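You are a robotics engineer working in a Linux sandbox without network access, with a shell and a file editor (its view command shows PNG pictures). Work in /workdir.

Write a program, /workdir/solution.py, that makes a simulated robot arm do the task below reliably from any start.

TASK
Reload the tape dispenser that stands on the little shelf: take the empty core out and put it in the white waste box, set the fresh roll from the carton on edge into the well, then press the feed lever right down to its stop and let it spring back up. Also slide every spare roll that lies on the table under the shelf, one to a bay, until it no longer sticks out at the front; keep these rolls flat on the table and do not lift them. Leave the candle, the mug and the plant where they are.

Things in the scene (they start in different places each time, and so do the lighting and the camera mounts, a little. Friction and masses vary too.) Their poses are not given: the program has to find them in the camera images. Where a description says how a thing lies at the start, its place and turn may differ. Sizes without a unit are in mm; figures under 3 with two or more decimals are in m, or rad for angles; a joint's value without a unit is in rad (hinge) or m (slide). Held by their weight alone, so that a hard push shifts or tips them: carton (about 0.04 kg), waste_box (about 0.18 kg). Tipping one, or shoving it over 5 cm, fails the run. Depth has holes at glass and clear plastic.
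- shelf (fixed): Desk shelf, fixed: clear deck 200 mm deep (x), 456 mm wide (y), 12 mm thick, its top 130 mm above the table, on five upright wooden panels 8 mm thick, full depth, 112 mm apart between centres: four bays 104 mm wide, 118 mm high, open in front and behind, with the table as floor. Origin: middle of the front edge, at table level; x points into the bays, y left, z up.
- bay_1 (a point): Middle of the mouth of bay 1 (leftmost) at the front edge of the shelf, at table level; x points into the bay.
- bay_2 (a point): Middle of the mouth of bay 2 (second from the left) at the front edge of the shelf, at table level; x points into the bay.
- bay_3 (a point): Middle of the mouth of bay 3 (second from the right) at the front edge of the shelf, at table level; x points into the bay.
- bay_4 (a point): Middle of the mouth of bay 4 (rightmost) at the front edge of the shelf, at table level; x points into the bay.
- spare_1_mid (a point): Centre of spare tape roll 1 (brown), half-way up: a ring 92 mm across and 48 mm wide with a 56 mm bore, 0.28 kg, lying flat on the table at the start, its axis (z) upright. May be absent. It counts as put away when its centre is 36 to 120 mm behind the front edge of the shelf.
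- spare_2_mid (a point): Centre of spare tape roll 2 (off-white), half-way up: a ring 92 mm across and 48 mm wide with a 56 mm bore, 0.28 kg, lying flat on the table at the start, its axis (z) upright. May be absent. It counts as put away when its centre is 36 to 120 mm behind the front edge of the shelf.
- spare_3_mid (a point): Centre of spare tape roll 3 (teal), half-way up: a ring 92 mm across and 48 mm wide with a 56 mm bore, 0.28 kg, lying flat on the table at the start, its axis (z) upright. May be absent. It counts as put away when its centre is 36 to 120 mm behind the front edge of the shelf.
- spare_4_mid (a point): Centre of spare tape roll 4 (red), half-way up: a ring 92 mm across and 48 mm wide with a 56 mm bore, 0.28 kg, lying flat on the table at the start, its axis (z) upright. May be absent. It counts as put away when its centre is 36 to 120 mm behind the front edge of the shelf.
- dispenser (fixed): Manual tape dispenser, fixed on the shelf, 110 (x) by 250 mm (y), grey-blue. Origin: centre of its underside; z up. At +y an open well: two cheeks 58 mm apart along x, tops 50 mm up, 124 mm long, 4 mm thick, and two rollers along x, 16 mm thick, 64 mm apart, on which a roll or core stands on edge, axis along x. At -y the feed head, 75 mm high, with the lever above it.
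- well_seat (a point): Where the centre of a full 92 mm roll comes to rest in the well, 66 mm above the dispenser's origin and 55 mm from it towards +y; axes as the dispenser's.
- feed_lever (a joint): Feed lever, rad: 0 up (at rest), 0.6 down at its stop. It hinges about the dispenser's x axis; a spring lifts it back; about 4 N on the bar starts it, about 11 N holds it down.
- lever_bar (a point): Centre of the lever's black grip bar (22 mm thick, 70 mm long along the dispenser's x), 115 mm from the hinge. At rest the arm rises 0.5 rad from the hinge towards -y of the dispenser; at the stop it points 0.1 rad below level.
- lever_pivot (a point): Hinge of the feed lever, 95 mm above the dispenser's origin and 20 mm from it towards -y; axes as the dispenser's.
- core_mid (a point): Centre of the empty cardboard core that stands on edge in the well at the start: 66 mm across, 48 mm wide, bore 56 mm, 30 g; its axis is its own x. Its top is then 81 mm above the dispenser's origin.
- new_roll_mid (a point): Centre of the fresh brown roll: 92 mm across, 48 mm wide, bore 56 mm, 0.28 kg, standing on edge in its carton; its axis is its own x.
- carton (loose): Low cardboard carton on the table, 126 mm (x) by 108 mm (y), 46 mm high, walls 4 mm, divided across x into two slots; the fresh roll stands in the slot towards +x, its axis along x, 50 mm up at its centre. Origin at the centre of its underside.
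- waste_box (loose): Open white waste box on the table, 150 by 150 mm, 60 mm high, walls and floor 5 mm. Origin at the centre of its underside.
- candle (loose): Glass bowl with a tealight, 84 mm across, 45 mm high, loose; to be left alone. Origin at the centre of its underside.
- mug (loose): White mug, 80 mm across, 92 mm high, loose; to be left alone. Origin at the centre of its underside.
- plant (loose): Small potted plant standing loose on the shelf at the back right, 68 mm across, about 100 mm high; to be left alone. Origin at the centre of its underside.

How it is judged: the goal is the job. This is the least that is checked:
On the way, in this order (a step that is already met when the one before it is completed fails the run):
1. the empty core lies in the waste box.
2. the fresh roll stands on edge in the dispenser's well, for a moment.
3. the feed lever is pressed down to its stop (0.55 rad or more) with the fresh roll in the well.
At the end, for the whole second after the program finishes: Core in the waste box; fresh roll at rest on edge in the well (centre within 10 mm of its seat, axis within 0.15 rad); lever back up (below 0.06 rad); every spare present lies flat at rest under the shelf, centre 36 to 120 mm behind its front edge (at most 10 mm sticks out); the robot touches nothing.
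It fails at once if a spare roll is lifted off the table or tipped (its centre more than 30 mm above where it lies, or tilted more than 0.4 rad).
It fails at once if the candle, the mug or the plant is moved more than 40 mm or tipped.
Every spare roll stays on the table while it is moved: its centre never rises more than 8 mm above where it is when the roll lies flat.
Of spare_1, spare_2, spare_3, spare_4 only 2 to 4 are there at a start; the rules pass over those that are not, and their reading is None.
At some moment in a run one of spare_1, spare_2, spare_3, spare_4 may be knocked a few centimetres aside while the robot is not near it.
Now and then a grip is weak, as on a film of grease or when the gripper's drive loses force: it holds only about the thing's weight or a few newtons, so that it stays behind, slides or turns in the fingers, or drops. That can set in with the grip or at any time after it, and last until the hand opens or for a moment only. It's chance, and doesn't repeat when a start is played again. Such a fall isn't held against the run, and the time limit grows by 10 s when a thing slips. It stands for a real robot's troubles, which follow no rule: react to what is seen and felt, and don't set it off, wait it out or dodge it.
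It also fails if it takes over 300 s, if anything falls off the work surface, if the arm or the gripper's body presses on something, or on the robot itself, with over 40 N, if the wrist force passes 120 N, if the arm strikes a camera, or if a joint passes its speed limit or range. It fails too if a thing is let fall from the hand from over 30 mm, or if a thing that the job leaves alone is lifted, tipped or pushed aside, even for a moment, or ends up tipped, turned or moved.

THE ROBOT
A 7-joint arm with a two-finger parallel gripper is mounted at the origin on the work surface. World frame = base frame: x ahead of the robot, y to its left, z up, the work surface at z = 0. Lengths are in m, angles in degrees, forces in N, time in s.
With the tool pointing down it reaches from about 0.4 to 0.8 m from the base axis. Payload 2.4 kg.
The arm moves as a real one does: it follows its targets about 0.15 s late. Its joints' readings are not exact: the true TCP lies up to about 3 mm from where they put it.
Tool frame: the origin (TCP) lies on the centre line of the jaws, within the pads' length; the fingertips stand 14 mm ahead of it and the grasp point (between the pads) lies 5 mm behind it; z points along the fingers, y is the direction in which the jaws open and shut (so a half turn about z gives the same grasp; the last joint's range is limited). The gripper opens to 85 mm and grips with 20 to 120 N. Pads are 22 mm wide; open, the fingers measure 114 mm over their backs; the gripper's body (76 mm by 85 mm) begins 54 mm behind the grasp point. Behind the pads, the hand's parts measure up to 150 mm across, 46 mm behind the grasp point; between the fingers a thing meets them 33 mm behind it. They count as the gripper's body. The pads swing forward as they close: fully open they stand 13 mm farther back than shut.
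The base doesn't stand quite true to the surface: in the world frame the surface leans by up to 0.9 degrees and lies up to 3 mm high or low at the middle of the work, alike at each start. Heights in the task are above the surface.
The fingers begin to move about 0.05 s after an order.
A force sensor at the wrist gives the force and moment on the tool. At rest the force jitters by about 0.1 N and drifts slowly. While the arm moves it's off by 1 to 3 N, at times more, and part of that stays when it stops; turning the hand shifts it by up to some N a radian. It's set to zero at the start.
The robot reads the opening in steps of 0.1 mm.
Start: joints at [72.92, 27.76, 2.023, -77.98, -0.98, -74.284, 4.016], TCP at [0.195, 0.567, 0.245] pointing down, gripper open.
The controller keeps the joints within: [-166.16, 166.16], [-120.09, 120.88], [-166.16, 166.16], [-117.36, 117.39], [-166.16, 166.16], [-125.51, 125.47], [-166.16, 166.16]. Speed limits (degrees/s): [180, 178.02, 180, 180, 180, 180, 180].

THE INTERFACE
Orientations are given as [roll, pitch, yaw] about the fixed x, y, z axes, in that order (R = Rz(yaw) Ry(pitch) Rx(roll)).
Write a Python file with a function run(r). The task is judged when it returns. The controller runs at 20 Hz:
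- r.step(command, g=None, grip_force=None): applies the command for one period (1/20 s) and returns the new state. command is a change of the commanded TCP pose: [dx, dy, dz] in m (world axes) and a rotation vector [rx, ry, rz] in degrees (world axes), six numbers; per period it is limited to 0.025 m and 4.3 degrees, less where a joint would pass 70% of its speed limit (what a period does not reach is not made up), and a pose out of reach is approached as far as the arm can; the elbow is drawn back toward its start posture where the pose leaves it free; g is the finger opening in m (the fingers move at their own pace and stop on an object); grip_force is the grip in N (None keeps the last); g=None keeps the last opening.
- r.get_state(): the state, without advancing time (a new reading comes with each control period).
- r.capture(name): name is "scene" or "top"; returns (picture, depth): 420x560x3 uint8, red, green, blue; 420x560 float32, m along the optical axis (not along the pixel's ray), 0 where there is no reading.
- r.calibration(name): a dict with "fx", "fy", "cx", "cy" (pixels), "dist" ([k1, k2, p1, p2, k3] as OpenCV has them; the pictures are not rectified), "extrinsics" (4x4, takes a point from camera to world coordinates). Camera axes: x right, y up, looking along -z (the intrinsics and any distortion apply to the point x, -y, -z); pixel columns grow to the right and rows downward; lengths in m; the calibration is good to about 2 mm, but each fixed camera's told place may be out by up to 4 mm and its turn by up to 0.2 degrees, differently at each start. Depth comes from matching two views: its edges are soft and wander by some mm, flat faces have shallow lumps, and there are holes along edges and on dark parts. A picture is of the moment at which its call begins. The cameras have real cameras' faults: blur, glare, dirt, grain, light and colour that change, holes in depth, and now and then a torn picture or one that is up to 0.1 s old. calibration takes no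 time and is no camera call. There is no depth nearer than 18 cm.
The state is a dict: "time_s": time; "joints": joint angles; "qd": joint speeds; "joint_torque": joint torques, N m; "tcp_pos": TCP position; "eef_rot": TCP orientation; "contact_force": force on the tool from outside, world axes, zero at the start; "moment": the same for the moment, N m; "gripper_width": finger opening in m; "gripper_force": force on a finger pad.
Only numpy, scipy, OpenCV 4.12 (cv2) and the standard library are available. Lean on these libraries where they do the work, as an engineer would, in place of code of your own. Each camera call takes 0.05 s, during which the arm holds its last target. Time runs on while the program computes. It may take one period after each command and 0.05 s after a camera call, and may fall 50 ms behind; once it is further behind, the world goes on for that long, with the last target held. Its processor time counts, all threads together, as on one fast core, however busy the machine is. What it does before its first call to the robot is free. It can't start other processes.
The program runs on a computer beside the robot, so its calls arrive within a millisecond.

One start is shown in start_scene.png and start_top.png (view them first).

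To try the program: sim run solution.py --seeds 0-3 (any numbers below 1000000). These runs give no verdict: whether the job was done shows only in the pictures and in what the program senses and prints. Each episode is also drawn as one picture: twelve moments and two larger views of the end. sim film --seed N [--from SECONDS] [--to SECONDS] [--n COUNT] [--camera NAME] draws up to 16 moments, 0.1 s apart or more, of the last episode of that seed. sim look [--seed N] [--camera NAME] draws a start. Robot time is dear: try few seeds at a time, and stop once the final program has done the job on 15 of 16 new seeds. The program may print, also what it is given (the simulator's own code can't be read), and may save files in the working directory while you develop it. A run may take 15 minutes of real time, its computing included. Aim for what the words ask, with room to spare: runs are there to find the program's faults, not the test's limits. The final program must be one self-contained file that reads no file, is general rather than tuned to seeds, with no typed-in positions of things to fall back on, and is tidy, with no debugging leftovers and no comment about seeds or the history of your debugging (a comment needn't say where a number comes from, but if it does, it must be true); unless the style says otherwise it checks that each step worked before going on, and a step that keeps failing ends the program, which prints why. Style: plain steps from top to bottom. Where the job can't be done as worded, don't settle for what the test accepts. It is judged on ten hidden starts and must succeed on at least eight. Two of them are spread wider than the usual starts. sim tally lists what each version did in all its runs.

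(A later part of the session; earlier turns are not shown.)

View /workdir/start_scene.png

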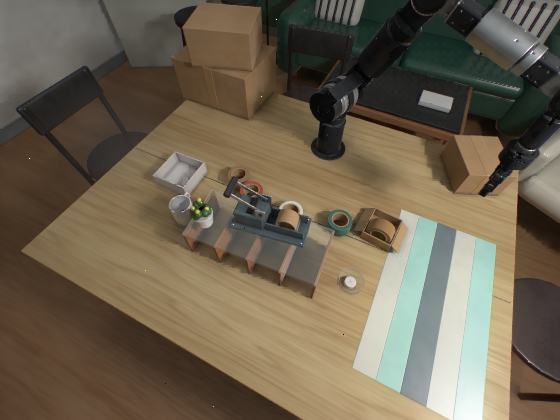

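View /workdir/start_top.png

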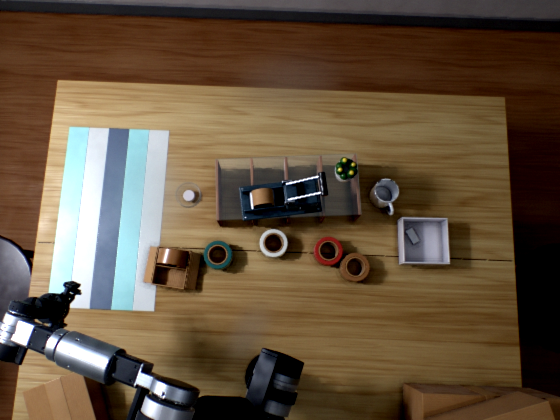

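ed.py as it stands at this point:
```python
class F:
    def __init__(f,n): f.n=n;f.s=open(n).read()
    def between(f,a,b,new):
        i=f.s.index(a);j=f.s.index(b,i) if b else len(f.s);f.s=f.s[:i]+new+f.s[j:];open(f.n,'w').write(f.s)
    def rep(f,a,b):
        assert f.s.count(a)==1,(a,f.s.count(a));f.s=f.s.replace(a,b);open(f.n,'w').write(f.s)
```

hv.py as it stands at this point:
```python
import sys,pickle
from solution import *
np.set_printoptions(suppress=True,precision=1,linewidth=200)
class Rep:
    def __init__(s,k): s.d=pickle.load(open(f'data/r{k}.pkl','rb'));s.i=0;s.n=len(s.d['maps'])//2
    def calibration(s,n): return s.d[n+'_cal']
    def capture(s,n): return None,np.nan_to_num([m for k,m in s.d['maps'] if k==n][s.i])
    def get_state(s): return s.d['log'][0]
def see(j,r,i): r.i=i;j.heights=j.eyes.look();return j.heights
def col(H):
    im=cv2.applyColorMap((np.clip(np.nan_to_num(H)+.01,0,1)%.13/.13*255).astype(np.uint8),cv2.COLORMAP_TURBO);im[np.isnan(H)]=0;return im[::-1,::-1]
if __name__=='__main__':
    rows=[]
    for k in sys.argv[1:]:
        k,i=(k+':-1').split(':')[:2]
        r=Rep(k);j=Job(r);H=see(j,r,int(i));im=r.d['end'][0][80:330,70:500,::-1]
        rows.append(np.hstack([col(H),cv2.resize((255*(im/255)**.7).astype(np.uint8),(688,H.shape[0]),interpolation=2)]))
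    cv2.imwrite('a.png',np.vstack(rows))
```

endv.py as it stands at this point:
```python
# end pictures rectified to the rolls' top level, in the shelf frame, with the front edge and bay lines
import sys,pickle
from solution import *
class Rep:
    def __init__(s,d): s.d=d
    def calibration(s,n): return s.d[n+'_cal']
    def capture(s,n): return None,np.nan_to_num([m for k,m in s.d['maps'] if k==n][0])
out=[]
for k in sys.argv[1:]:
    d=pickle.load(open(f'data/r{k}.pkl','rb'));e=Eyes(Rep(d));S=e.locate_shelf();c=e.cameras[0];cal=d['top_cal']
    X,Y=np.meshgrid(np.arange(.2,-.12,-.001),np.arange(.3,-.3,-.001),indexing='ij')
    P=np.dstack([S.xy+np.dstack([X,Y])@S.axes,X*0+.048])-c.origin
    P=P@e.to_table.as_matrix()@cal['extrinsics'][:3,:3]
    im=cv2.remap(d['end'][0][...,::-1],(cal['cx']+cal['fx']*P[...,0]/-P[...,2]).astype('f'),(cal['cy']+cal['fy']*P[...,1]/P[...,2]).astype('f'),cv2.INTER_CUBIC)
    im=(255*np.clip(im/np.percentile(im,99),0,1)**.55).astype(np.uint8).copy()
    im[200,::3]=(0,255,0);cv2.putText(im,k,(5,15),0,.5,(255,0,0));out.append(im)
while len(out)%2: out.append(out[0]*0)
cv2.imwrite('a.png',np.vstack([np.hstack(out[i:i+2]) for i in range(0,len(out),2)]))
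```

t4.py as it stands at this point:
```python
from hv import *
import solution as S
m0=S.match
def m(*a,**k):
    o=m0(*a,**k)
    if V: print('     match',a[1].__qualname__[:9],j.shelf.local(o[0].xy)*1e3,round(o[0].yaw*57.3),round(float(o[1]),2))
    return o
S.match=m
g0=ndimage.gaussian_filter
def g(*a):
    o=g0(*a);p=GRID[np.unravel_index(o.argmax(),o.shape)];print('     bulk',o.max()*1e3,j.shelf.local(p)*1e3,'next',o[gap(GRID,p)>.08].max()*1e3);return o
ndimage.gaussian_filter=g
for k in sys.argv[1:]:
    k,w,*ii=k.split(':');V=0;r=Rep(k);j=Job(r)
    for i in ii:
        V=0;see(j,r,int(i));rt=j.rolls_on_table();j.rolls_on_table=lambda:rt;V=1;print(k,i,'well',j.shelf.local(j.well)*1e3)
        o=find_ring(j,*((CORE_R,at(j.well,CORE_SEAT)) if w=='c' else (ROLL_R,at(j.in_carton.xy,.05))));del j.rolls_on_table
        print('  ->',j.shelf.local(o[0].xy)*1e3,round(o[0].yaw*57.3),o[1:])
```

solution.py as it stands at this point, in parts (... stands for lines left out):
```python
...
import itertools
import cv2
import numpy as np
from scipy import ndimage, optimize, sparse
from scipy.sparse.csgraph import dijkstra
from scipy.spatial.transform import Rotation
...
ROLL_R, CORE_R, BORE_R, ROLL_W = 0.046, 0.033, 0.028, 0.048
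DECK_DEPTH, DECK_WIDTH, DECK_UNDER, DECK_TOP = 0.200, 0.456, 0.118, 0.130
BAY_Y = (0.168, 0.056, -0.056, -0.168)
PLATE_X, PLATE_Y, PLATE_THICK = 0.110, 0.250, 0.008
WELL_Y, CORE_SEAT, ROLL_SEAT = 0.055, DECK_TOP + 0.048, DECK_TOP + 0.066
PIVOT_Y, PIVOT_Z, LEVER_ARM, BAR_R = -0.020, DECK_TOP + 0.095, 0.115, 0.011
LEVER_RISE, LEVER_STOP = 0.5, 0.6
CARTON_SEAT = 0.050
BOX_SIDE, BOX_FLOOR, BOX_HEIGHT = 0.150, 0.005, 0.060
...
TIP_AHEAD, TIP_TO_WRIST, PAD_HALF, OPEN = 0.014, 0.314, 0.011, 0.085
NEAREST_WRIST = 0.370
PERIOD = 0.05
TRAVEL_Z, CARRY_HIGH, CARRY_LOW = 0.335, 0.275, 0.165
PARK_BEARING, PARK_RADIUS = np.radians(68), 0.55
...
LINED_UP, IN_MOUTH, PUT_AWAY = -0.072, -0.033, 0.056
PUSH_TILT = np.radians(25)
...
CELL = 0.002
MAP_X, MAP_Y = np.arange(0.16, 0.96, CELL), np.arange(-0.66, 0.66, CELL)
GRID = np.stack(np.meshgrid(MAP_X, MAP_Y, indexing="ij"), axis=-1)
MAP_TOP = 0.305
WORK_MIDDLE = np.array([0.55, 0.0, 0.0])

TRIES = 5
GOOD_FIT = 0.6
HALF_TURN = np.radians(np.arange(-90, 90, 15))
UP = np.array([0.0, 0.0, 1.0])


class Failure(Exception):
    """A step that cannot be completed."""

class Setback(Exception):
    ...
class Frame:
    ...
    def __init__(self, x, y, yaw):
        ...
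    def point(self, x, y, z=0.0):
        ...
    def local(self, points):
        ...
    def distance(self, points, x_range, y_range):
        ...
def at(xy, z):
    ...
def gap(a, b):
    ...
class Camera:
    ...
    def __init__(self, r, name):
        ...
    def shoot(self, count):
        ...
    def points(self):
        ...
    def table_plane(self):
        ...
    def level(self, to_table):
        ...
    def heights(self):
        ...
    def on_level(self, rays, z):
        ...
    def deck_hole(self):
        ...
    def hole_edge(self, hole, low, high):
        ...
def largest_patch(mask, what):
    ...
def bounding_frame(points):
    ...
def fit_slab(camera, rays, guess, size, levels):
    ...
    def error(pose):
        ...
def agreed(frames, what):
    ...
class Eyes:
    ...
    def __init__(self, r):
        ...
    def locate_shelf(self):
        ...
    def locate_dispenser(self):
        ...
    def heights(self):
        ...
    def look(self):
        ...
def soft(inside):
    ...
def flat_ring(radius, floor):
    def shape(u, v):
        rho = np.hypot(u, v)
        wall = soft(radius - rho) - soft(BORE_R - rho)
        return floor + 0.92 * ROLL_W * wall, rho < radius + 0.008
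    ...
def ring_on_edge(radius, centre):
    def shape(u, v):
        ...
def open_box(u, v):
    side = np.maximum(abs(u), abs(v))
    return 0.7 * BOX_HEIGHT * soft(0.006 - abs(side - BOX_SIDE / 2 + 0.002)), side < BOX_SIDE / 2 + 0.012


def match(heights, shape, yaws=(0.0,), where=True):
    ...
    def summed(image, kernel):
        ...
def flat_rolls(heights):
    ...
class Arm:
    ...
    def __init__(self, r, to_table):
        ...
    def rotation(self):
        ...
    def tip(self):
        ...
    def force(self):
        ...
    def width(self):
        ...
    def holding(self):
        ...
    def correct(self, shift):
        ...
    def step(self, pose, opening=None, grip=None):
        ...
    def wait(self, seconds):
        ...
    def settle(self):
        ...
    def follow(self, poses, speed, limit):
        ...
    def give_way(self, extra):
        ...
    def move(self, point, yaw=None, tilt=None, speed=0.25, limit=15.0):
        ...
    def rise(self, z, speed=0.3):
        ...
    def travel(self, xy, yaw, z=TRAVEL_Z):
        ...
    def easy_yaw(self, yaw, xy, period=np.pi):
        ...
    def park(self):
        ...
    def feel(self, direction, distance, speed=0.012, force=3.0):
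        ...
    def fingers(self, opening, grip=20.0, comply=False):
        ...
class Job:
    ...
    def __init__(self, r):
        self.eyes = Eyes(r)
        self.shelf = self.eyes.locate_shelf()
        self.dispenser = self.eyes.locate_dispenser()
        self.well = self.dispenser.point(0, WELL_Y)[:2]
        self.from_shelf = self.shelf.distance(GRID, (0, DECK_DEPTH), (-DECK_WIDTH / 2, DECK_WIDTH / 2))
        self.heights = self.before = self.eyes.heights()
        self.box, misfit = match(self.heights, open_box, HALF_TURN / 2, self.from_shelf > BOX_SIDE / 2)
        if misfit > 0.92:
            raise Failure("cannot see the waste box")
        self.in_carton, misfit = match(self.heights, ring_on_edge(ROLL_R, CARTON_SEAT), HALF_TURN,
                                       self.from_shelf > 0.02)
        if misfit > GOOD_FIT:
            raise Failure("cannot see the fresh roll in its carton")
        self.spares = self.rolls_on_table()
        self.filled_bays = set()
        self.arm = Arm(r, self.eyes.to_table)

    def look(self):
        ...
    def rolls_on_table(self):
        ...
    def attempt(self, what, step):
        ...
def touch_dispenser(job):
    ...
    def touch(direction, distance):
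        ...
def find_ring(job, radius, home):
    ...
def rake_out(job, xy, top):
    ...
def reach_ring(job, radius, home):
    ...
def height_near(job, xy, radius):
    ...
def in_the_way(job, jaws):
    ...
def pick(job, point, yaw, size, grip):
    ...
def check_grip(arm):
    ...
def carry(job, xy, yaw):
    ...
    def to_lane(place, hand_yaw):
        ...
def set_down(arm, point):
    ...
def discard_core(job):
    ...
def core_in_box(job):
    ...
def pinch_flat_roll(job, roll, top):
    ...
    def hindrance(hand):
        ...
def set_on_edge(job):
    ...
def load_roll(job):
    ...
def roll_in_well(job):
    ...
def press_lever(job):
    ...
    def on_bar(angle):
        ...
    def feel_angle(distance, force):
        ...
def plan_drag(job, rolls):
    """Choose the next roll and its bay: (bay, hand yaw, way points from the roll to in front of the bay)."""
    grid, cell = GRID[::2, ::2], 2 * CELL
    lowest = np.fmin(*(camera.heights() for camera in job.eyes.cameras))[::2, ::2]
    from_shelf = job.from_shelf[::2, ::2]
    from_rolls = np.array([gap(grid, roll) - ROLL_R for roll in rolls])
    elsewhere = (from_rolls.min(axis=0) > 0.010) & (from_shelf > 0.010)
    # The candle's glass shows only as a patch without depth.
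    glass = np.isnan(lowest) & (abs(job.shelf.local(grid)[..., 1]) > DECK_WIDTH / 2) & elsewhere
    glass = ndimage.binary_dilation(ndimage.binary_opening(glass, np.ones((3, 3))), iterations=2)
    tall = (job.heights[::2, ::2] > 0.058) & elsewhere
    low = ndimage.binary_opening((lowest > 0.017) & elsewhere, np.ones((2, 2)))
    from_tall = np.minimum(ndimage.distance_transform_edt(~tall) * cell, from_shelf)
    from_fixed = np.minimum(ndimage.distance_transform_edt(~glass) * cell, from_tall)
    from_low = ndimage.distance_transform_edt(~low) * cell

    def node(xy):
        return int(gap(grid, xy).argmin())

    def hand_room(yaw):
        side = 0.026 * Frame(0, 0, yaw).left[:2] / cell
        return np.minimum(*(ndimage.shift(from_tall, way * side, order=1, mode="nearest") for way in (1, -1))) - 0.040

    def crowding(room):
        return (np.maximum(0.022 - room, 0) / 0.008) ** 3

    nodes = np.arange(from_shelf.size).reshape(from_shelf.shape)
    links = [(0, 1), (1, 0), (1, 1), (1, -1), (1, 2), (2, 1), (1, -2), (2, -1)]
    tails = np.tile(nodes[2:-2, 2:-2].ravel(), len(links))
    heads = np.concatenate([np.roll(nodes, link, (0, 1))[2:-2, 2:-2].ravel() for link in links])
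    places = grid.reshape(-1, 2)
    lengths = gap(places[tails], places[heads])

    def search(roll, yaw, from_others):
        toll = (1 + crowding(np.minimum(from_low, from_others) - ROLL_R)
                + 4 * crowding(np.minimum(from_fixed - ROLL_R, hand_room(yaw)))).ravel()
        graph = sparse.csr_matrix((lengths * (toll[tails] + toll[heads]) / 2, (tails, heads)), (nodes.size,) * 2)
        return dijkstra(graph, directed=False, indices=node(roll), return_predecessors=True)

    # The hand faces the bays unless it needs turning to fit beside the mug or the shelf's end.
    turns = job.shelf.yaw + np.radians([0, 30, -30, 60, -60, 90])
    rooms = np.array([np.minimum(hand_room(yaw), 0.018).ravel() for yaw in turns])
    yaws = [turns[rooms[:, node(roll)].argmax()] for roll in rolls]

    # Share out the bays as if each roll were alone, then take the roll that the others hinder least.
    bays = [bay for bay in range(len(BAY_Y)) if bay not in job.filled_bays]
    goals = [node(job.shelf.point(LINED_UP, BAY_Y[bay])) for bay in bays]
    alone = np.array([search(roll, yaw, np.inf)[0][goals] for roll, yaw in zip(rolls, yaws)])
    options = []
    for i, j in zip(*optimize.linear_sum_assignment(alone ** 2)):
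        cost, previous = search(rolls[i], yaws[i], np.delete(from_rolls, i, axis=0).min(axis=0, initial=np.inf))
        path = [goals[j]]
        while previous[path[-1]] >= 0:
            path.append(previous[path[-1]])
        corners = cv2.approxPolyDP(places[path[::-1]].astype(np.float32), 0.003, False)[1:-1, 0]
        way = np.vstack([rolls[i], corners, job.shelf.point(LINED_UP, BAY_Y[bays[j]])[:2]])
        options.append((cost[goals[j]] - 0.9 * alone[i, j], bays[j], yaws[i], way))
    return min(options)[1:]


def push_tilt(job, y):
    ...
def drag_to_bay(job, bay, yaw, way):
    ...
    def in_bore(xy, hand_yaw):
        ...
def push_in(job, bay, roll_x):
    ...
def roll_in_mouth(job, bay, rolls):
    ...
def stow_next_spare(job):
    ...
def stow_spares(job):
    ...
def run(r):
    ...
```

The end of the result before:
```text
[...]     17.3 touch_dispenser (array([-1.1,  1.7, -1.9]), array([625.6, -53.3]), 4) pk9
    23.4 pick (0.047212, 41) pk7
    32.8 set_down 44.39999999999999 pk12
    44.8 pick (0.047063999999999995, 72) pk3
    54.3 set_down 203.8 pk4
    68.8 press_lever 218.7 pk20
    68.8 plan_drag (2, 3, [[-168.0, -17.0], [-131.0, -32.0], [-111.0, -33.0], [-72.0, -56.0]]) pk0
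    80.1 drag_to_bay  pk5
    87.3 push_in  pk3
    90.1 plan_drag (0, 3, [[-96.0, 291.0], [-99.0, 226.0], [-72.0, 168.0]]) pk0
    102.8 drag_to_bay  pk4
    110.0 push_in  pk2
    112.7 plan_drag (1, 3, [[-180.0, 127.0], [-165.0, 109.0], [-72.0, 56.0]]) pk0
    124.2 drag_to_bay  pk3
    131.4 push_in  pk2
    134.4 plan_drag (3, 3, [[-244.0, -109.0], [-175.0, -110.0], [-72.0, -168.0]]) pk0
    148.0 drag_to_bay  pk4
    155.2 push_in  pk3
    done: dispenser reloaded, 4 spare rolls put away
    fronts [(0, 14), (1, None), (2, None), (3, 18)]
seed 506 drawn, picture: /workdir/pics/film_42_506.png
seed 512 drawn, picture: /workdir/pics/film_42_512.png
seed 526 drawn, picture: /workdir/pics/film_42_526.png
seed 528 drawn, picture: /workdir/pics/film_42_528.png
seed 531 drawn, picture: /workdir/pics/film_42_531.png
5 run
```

```bash
cd /workdir; python3 - <<'E'
from ed import F
f=F('solution.py')
f.rep("    options = []\n    for i, j in zip(*optimize.linear_sum_assignment(alone ** 2)):","    straight = gap(np.array(rolls)[:, None], places[goals])\n    options = []\n    for i, j in zip(*optimize.linear_sum_assignment(alone + 10 * straight ** 2)):")
E
cat > t6.py <<'E'
from hv import *
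for k in sys.argv[1:]:
    r=Rep(k);j=Job(r);good=[];bad=[];well=[];pl=[]
    a=[match(j.heights,open_box,HALF_TURN/2)[1],match(j.heights,ring_on_edge(ROLL_R,.05),HALF_TURN)[1],match(j.heights,ring_on_edge(CORE_R,CORE_SEAT),HALF_TURN,gap(GRID,j.well)<.012)[1]]
    for i in range(r.n):
        H=np.where(j.from_shelf>0,see(j,r,i),np.nan);w=np.ones(H.shape,bool)
        while 1:
            F,m=match(H,flat_ring(ROLL_R,0),where=w);w&=gap(GRID,F.xy)>.074
            (good if m<.6 else bad).append(m)
            if m>.6:break
        F,m=match(j.heights,ring_on_edge(ROLL_R,ROLL_SEAT),[j.dispenser.yaw],gap(GRID,j.well)<.03);well.append('%.2f/%.0f'%(m,gap(F.xy,j.well)*1e3))
        if k=='2191156' and i==r.n-3: j.filled_bays={2,3};o=plan_drag(j,j.rolls_on_table());print(o[0],j.shelf.local(o[2])*1e3)
    print(k,'box/roll/core',*['%.2f'%v for v in a],'spare worst %.2f false best %.2f'%(max(good),min(bad)),*well)
E
python3 t6.py 2196110 2191156 2204890 2036024 2138752 2145792 2205726 1925138; python3 endv.py 2196110 2191156 2204890 2036024 2138752
```

View /workdir/a.png

```text
2196110 box/roll/core 0.66 0.11 0.19 spare worst 0.46 false best 0.94 1.67/4 2.28/13 0.10/1 0.09/2 0.15/2 0.10/1 0.12/2 0.10/2
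1 [[-47.  208.8]
 [-55.5 208.3]
 [-63.2 200. ]
 [-70.3 179.7]
 [-69.3  63.6]
 [-72.   56. ]]
2191156 box/roll/core 0.70 0.10 0.23 spare worst 0.45 false best 0.89 1.76/2 2.25/27 2.19/30 0.12/3 0.13/2 0.14/3 0.11/3 0.14/3 0.17/3
2204890 box/roll/core 0.61 0.13 0.17 spare worst 0.39 false best 0.90 1.57/1 2.27/17 0.13/0 0.12/0 0.14/0 0.13/1 0.12/0 0.13/0
2036024 box/roll/core 0.71 0.20 0.15 spare worst 0.44 false best 0.95 1.61/1 2.27/30 0.11/1 0.12/1 0.11/1 0.12/1 0.12/1
2138752 box/roll/core 0.68 0.17 0.25 spare worst 0.42 false best 0.92 1.72/4 2.26/29 0.15/3 0.15/3 0.18/2 0.16/3 0.16/3 0.15/3
2145792 box/roll/core 0.72 0.08 0.19 spare worst 0.41 false best 0.94 1.66/1 2.26/30 0.16/2 0.12/3 0.12/2 0.11/3
2205726 box/roll/core 0.74 0.13 0.17 spare worst 0.49 false best 0.94 1.61/2 2.27/13 0.17/3 0.16/3 0.16/3 0.16/3 0.15/3 0.14/3
Traceback (most recent call last):
  File "/workdir/t6.py", line 3, in <module>
    r=Rep(k);j=Job(r);good=[];bad=[];well=[];pl=[]
               ~~~^^^
  File "/workdir/solution.py", line 468, in __init__
    raise Failure("cannot see the waste box")
solution.Failure: cannot see the waste box
```

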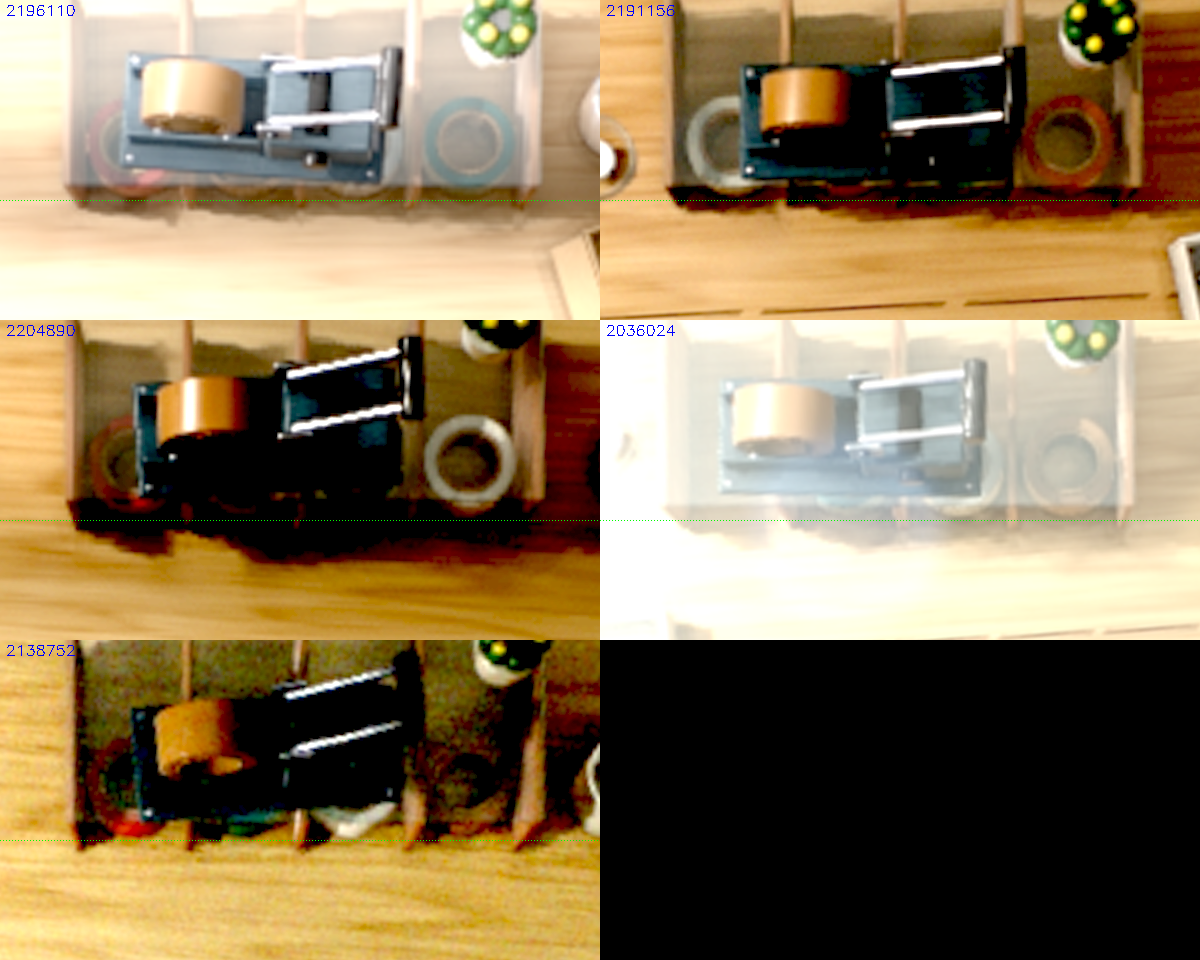

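```bash
cd /workdir; cat > t7.py <<'E'
from hv import *
import glob
M=[]
for f in glob.glob('data/r[12]*.pkl'):
    e=Eyes(Rep(f[6:-4]));S=e.locate_shelf();M.append((e.heights(),S.distance(GRID,(0,.2),(-.228,.228))))
for a,w in((.8,.006),(.8,.008),(.85,.010),(1,.008),(1,.010)):
    def sh(u,v):
        s=np.maximum(abs(u),abs(v));return a*.06*soft(w-abs(s-.073)),s<.087
    o=[]
    for H,fs in M:
        F,m=match(H,sh,HALF_TURN/2,fs>.075);o.append((m,match(H,sh,HALF_TURN/2,(fs>.075)&(gap(GRID,F.xy)>.05))[1]))
    o=np.array(o);print(a,w,'true max %.2f mean %.2f false min %.2f'%(o[:,0].max(),o[:,0].mean(),o[:,1].min()))
for a in(.92,1.):
    def sh(u,v):
        r=np.hypot(u,v);return a*.048*(soft(.046-r)-soft(.028-r)),r<.054
    g=[];b=[]
    for H,fs in M:
        H=np.where(fs>0,H,np.nan);w=fs>-9
        while 1:
            F,m=match(H,sh,where=w);w&=gap(GRID,F.xy)>.074;(g if m<.68 else b).append(m)
            if m>.68:break
    print(a,len(g),max(g),min(b))
E
python3 t7.py
```

```text
0.8 0.006 true max 0.68 mean 0.49 false min 0.87
0.8 0.008 true max 0.47 mean 0.36 false min 0.90
0.85 0.01 true max 0.53 mean 0.41 false min 0.96
1 0.008 true max 0.48 mean 0.39 false min 0.91
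1 0.01 true max 0.64 mean 0.49 false min 0.98
0.92 48 0.5581804412801112 0.910220195119933
1.0 48 0.4380673559917292 0.9123725656371507
```

```bash
cd /workdir; python3 - <<'E'
from ed import F
f=F('solution.py')
f.rep("0.7 * BOX_HEIGHT * soft(0.006","0.85 * BOX_HEIGHT * soft(0.008");f.rep("misfit > 0.92","misfit > 0.85")
f.rep("0.92 * ROLL_W","ROLL_W");f.rep("GOOD_FIT = 0.6\n","GOOD_FIT = 0.68\n")
E
python3 t6.py 1925138 && python3 t4.py A1808380:c:1:2 A1985230:c:2 | grep -- "->"; awk 'length>120' solution.py; sim run solution.py --seeds 1000-1007
```

```text
1925138 box/roll/core 0.44 0.10 0.15 spare worst 0.44 false best 0.93 1.61/3 2.27/30 0.11/2 0.12/2 0.12/1 0.12/1
  -> [ 60.4 119.5] 0 (np.float32(0.21029052), False)
  -> [ 70.5 119.2] -1 (np.float32(0.21408695), True)
  -> [-42.1  34.4] -2 (0.048, False)
                                      x_scale=[0.002, 0.002, 0.05], loss="soft_l1", f_scale=0.006, gtol=None, max_nfev=25).x
seed 1000: ran (124.56 s, 4.51 s of it while the program computed)
  peaks (forces smoothed over 0.04 s; joint_speed as a share of its limit): {'wrist_N': 21.82, 'joint_speed': 0.31}
  printed:
    setback while trying to put the core in the waste box: it slipped out of the fingers
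    done: dispenser reloaded, 2 spare rolls put away
seed 1001: ran (112.94 s, 4.09 s of it while the program computed)
  peaks (forces smoothed over 0.04 s; joint_speed as a share of its limit): {'wrist_N': 20.52, 'joint_speed': 0.29}
  printed:
    done: dispenser reloaded, 2 spare rolls put away
seed 1002: ran (148.36 s, 4.76 s of it while the program computed)
  peaks (forces smoothed over 0.04 s; joint_speed as a share of its limit): {'wrist_N': 22.08, 'joint_speed': 0.31}
  printed:
    setback while trying to put the core in the waste box: the grip is weak
    done: dispenser reloaded, 3 spare rolls put away
seed 1003: ran (135.97 s, 4.57 s of it while the program computed)
  peaks (forces smoothed over 0.04 s; joint_speed as a share of its limit): {'wrist_N': 21.68, 'joint_speed': 0.3}
  printed:
    done: dispenser reloaded, 3 spare rolls put away
seed 1004: ran (145.33 s, 5.08 s of it while the program computed)
  peaks (forces smoothed over 0.04 s; joint_speed as a share of its limit): {'wrist_N': 20.61, 'joint_speed': 0.29}
  printed:
    setback while trying to put the core in the waste box: it slipped out of the fingers
    done: dispenser reloaded, 3 spare rolls put away
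seed 1005: ran (112.51 s, 3.71 s of it while the program computed)
  peaks (forces smoothed over 0.04 s; joint_speed as a share of its limit): {'wrist_N': 20.12, 'joint_speed': 0.39}
  printed:
    done: dispenser reloaded, 2 spare rolls put away
seed 1006: ran (134.59 s, 4.34 s of it while the program computed)
  peaks (forces smoothed over 0.04 s; joint_speed as a share of its limit): {'wrist_N': 20.93, 'joint_speed': 0.36}
  printed:
    done: dispenser reloaded, 3 spare rolls put away
seed 1007: ran (134.51 s, 4.41 s of it while the program computed)
  peaks (forces smoothed over 0.04 s; joint_speed as a share of its limit): {'wrist_N': 21.87, 'joint_speed': 0.35}
  printed:
    done: dispenser reloaded, 3 spare rolls put away
seed 1000 drawn, picture: /workdir/pics/film_50_1000.png
seed 1001 drawn, picture: /workdir/pics/film_50_1001.png
seed 1002 drawn, picture: /workdir/pics/film_50_1002.png
seed 1003 drawn, picture: /workdir/pics/film_50_1003.png
seed 1004 drawn, picture: /workdir/pics/film_50_1004.png
seed 1005 drawn, picture: /workdir/pics/film_50_1005.png
seed 1006 drawn, picture: /workdir/pics/film_50_1006.png
seed 1007 drawn, picture: /workdir/pics/film_50_1007.png
8 run
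```

```bash
cd /workdir; sim run solution.py --seeds 1008-1015 | grep -v drawn; sim tally | tail -3; python3 - <<'E'
import cv2,numpy as np,glob
I=[]
for s in range(1000,1016):
    im=cv2.imread(glob.glob(f'pics/film_*_{s}.png')[0])[790:1030,110:520]
    I.append(cv2.putText(cv2.resize(im,None,fx=1.55,fy=1.55,interpolation=2),str(s),(3,18),0,.6,(255,0,0),2))
I+=[I[0]*0]*2
cv2.imwrite('a.png',np.vstack([np.hstack(I[i:i+3]) for i in range(0,9,3)]))
cv2.imwrite('b.png',np.vstack([np.hstack(I[i:i+3]) for i in range(9,18,3)]))
E
```

View /workdir/a.png

View /workdir/b.png

```text
seed 1008: ran (112.23 s, 3.68 s of it while the program computed)
  peaks (forces smoothed over 0.04 s; joint_speed as a share of its limit): {'wrist_N': 23.26, 'joint_speed': 0.35}
  printed:
    done: dispenser reloaded, 2 spare rolls put away
seed 1009: ran (157.12 s, 5.38 s of it while the program computed)
  peaks (forces smoothed over 0.04 s; joint_speed as a share of its limit): {'wrist_N': 21.62, 'joint_speed': 0.29}
  printed:
    done: dispenser reloaded, 4 spare rolls put away
seed 1010: ran (162.98 s, 5.53 s of it while the program computed)
  peaks (forces smoothed over 0.04 s; joint_speed as a share of its limit): {'wrist_N': 21.06, 'joint_speed': 0.37}
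  printed:
    done: dispenser reloaded, 4 spare rolls put away
seed 1011: ran (126.89 s, 4.14 s of it while the program computed)
  peaks (forces smoothed over 0.04 s; joint_speed as a share of its limit): {'wrist_N': 21.0, 'joint_speed': 0.35}
  printed:
    setback while trying to put the core in the waste box: the grip is weak
    done: dispenser reloaded, 2 spare rolls put away
seed 1012: ran (113.63 s, 3.83 s of it while the program computed)
  peaks (forces smoothed over 0.04 s; joint_speed as a share of its limit): {'wrist_N': 21.18, 'joint_speed': 0.35}
  printed:
    done: dispenser reloaded, 2 spare rolls put away
seed 1013: ran (161.88 s, 5.53 s of it while the program computed)
  peaks (forces smoothed over 0.04 s; joint_speed as a share of its limit): {'wrist_N': 21.62, 'joint_speed': 0.37}
  printed:
    done: dispenser reloaded, 4 spare rolls put away
seed 1014: ran (136.58 s, 4.33 s of it while the program computed)
  peaks (forces smoothed over 0.04 s; joint_speed as a share of its limit): {'wrist_N': 22.33, 'joint_speed': 0.34}
  printed:
    done: dispenser reloaded, 3 spare rolls put away
seed 1015: ran (161.78 s, 5.08 s of it while the program computed)
  peaks (forces smoothed over 0.04 s; joint_speed as a share of its limit): {'wrist_N': 19.75, 'joint_speed': 0.29}
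  printed:
    done: dispenser reloaded, 4 spare rolls put away
8 run
version 9, devdrop.py: 2 runs, on seeds 7,9; peak wrist force 18 N, highest fall 85 mm, largest shift of a thing to be left alone 2 mm
version 10, dev.py: 5 runs, on seeds 506,512,526,528,531; peak wrist force 23 N, highest fall 0 mm, largest shift of a thing to be left alone 4 mm
version 11, solution.py as it stands: 16 runs, on seeds 1000-1015; peak wrist force 23 N, highest fall 0 mm, largest shift of a thing to be left alone 6 mm
```

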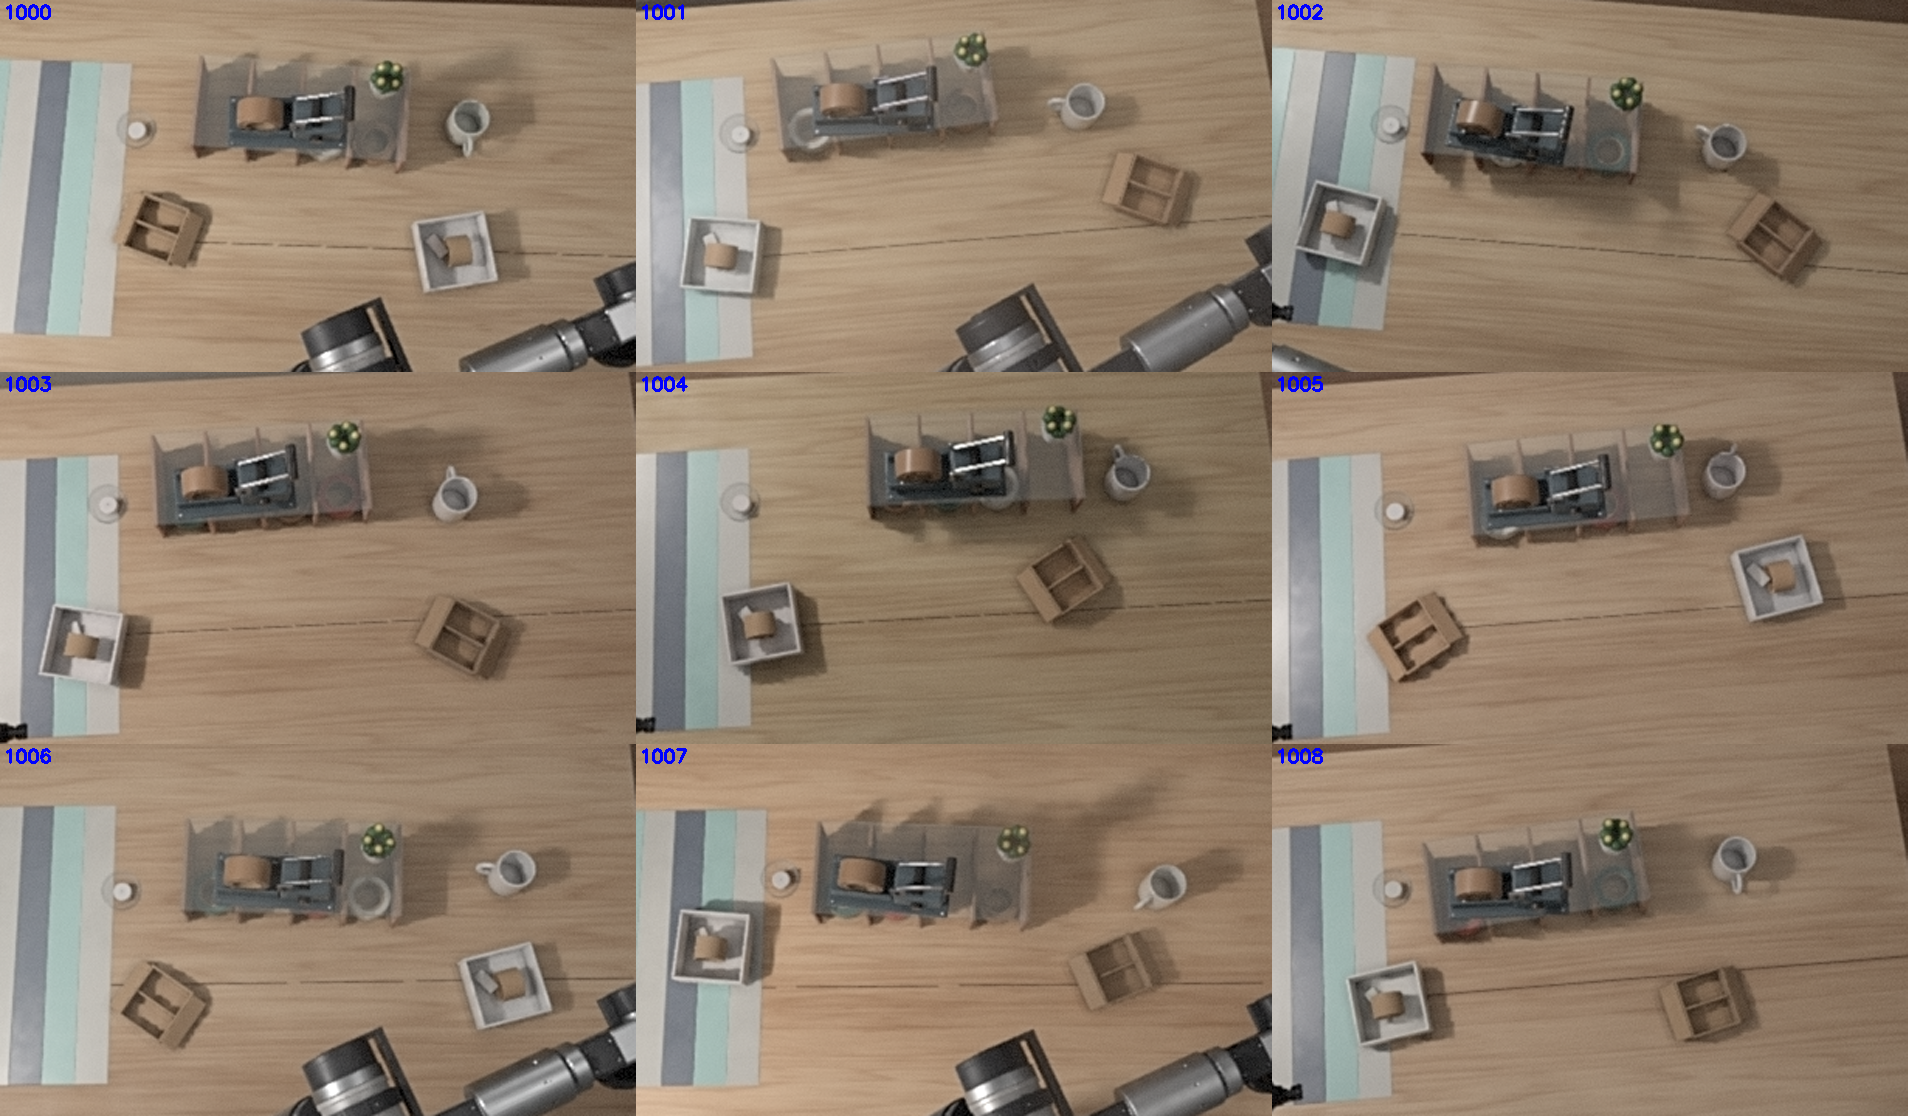

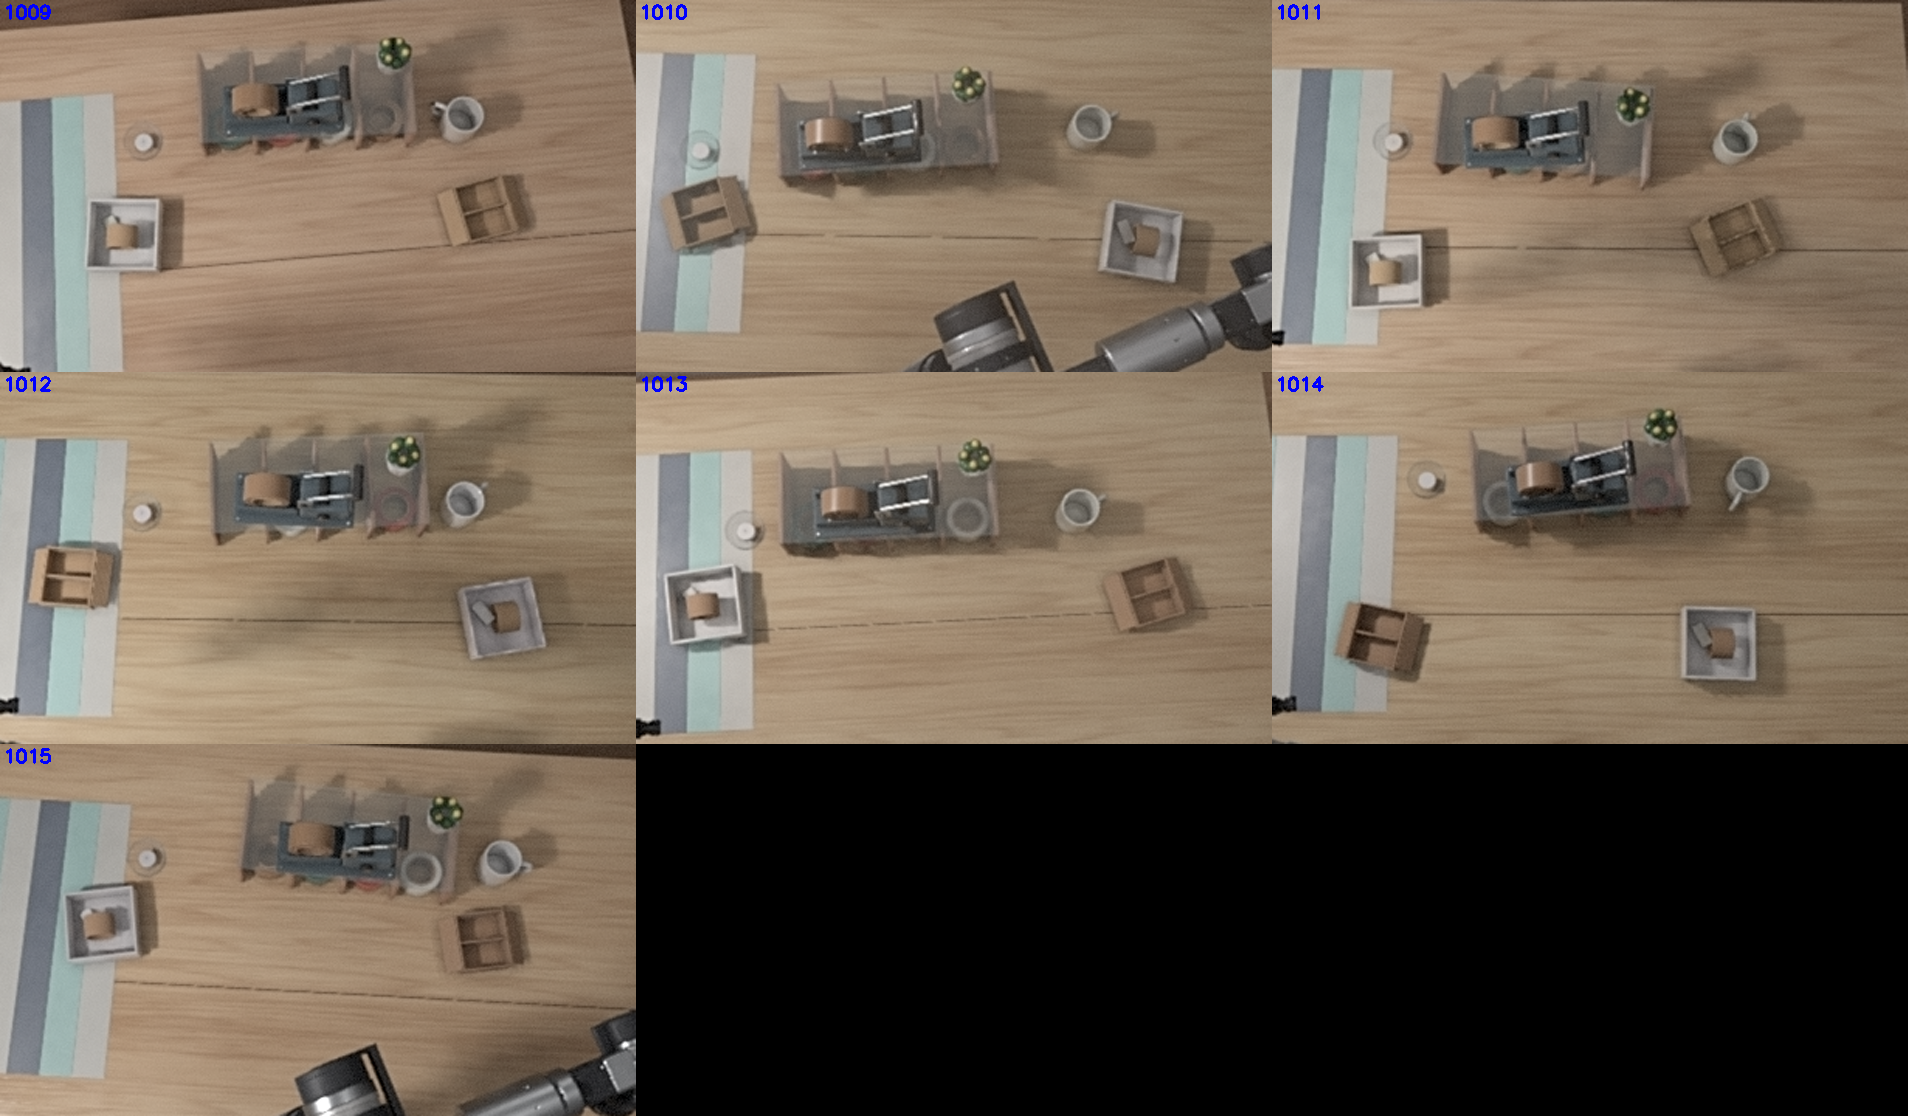

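```bash
cd /workdir; for s in $(seq 1000 1015); do sim film --seed $s --n 2 --camera top >/dev/null; done; python3 - <<'E'
import cv2,numpy as np,glob
I=[]
for s in range(1000,1016):
    im=cv2.imread(glob.glob(f'pics/part_*_{s}.png')[0]);w=im.shape[1]//2
    a,b=[cv2.GaussianBlur(cv2.resize(x,(600,450)),(0,0),.8).astype(float) for x in(im[:,:w],im[:,w:])]
    d=np.clip(128+3*(a-b),0,255).astype(np.uint8)[115:335,110:520]
    I.append(cv2.putText(cv2.resize(d,None,fx=1.2,fy=1.2),str(s),(3,18),0,.6,(255,0,0),2))
print(im.shape);cv2.imwrite('a.png',np.vstack([np.hstack(I[i:i+4]) for i in range(0,16,4)]))
E
```

View /workdir/a.png

```text
(450, 1200, 3)
```

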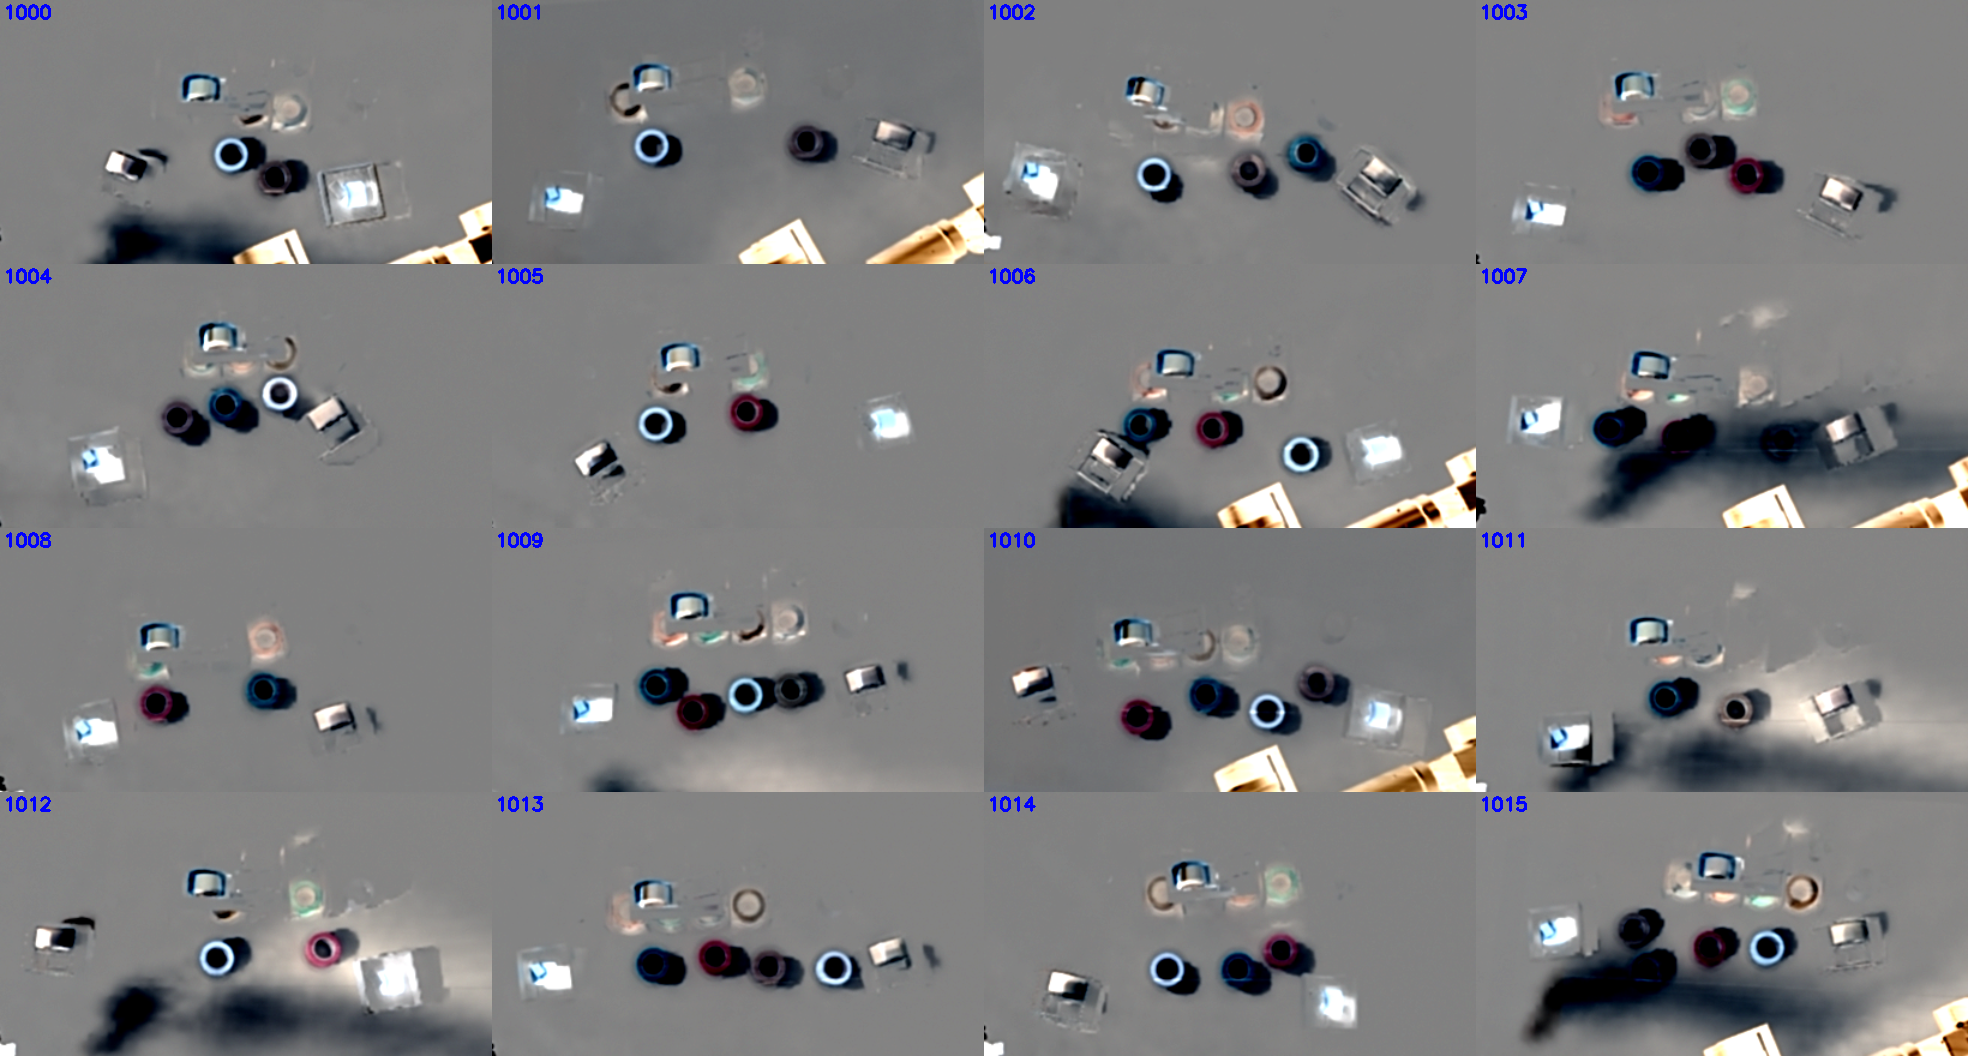

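```bash
cd /workdir; mkdir -p scratch; for f in *.py; do [ $f = solution.py ] || mv $f scratch/; done; mv a.png b.png data scratch/; rmdir keep; grep -n -i "seed\|open(\|pickle" solution.py; sim tally | tail -1; ls
```

```text
version 11, solution.py as it stands: 16 runs, on seeds 1000-1015; peak wrist force 23 N, highest fall 0 mm, largest shift of a thing to be left alone 6 mm
pics
scratch
solution.py
start_scene.png
start_top.png
```

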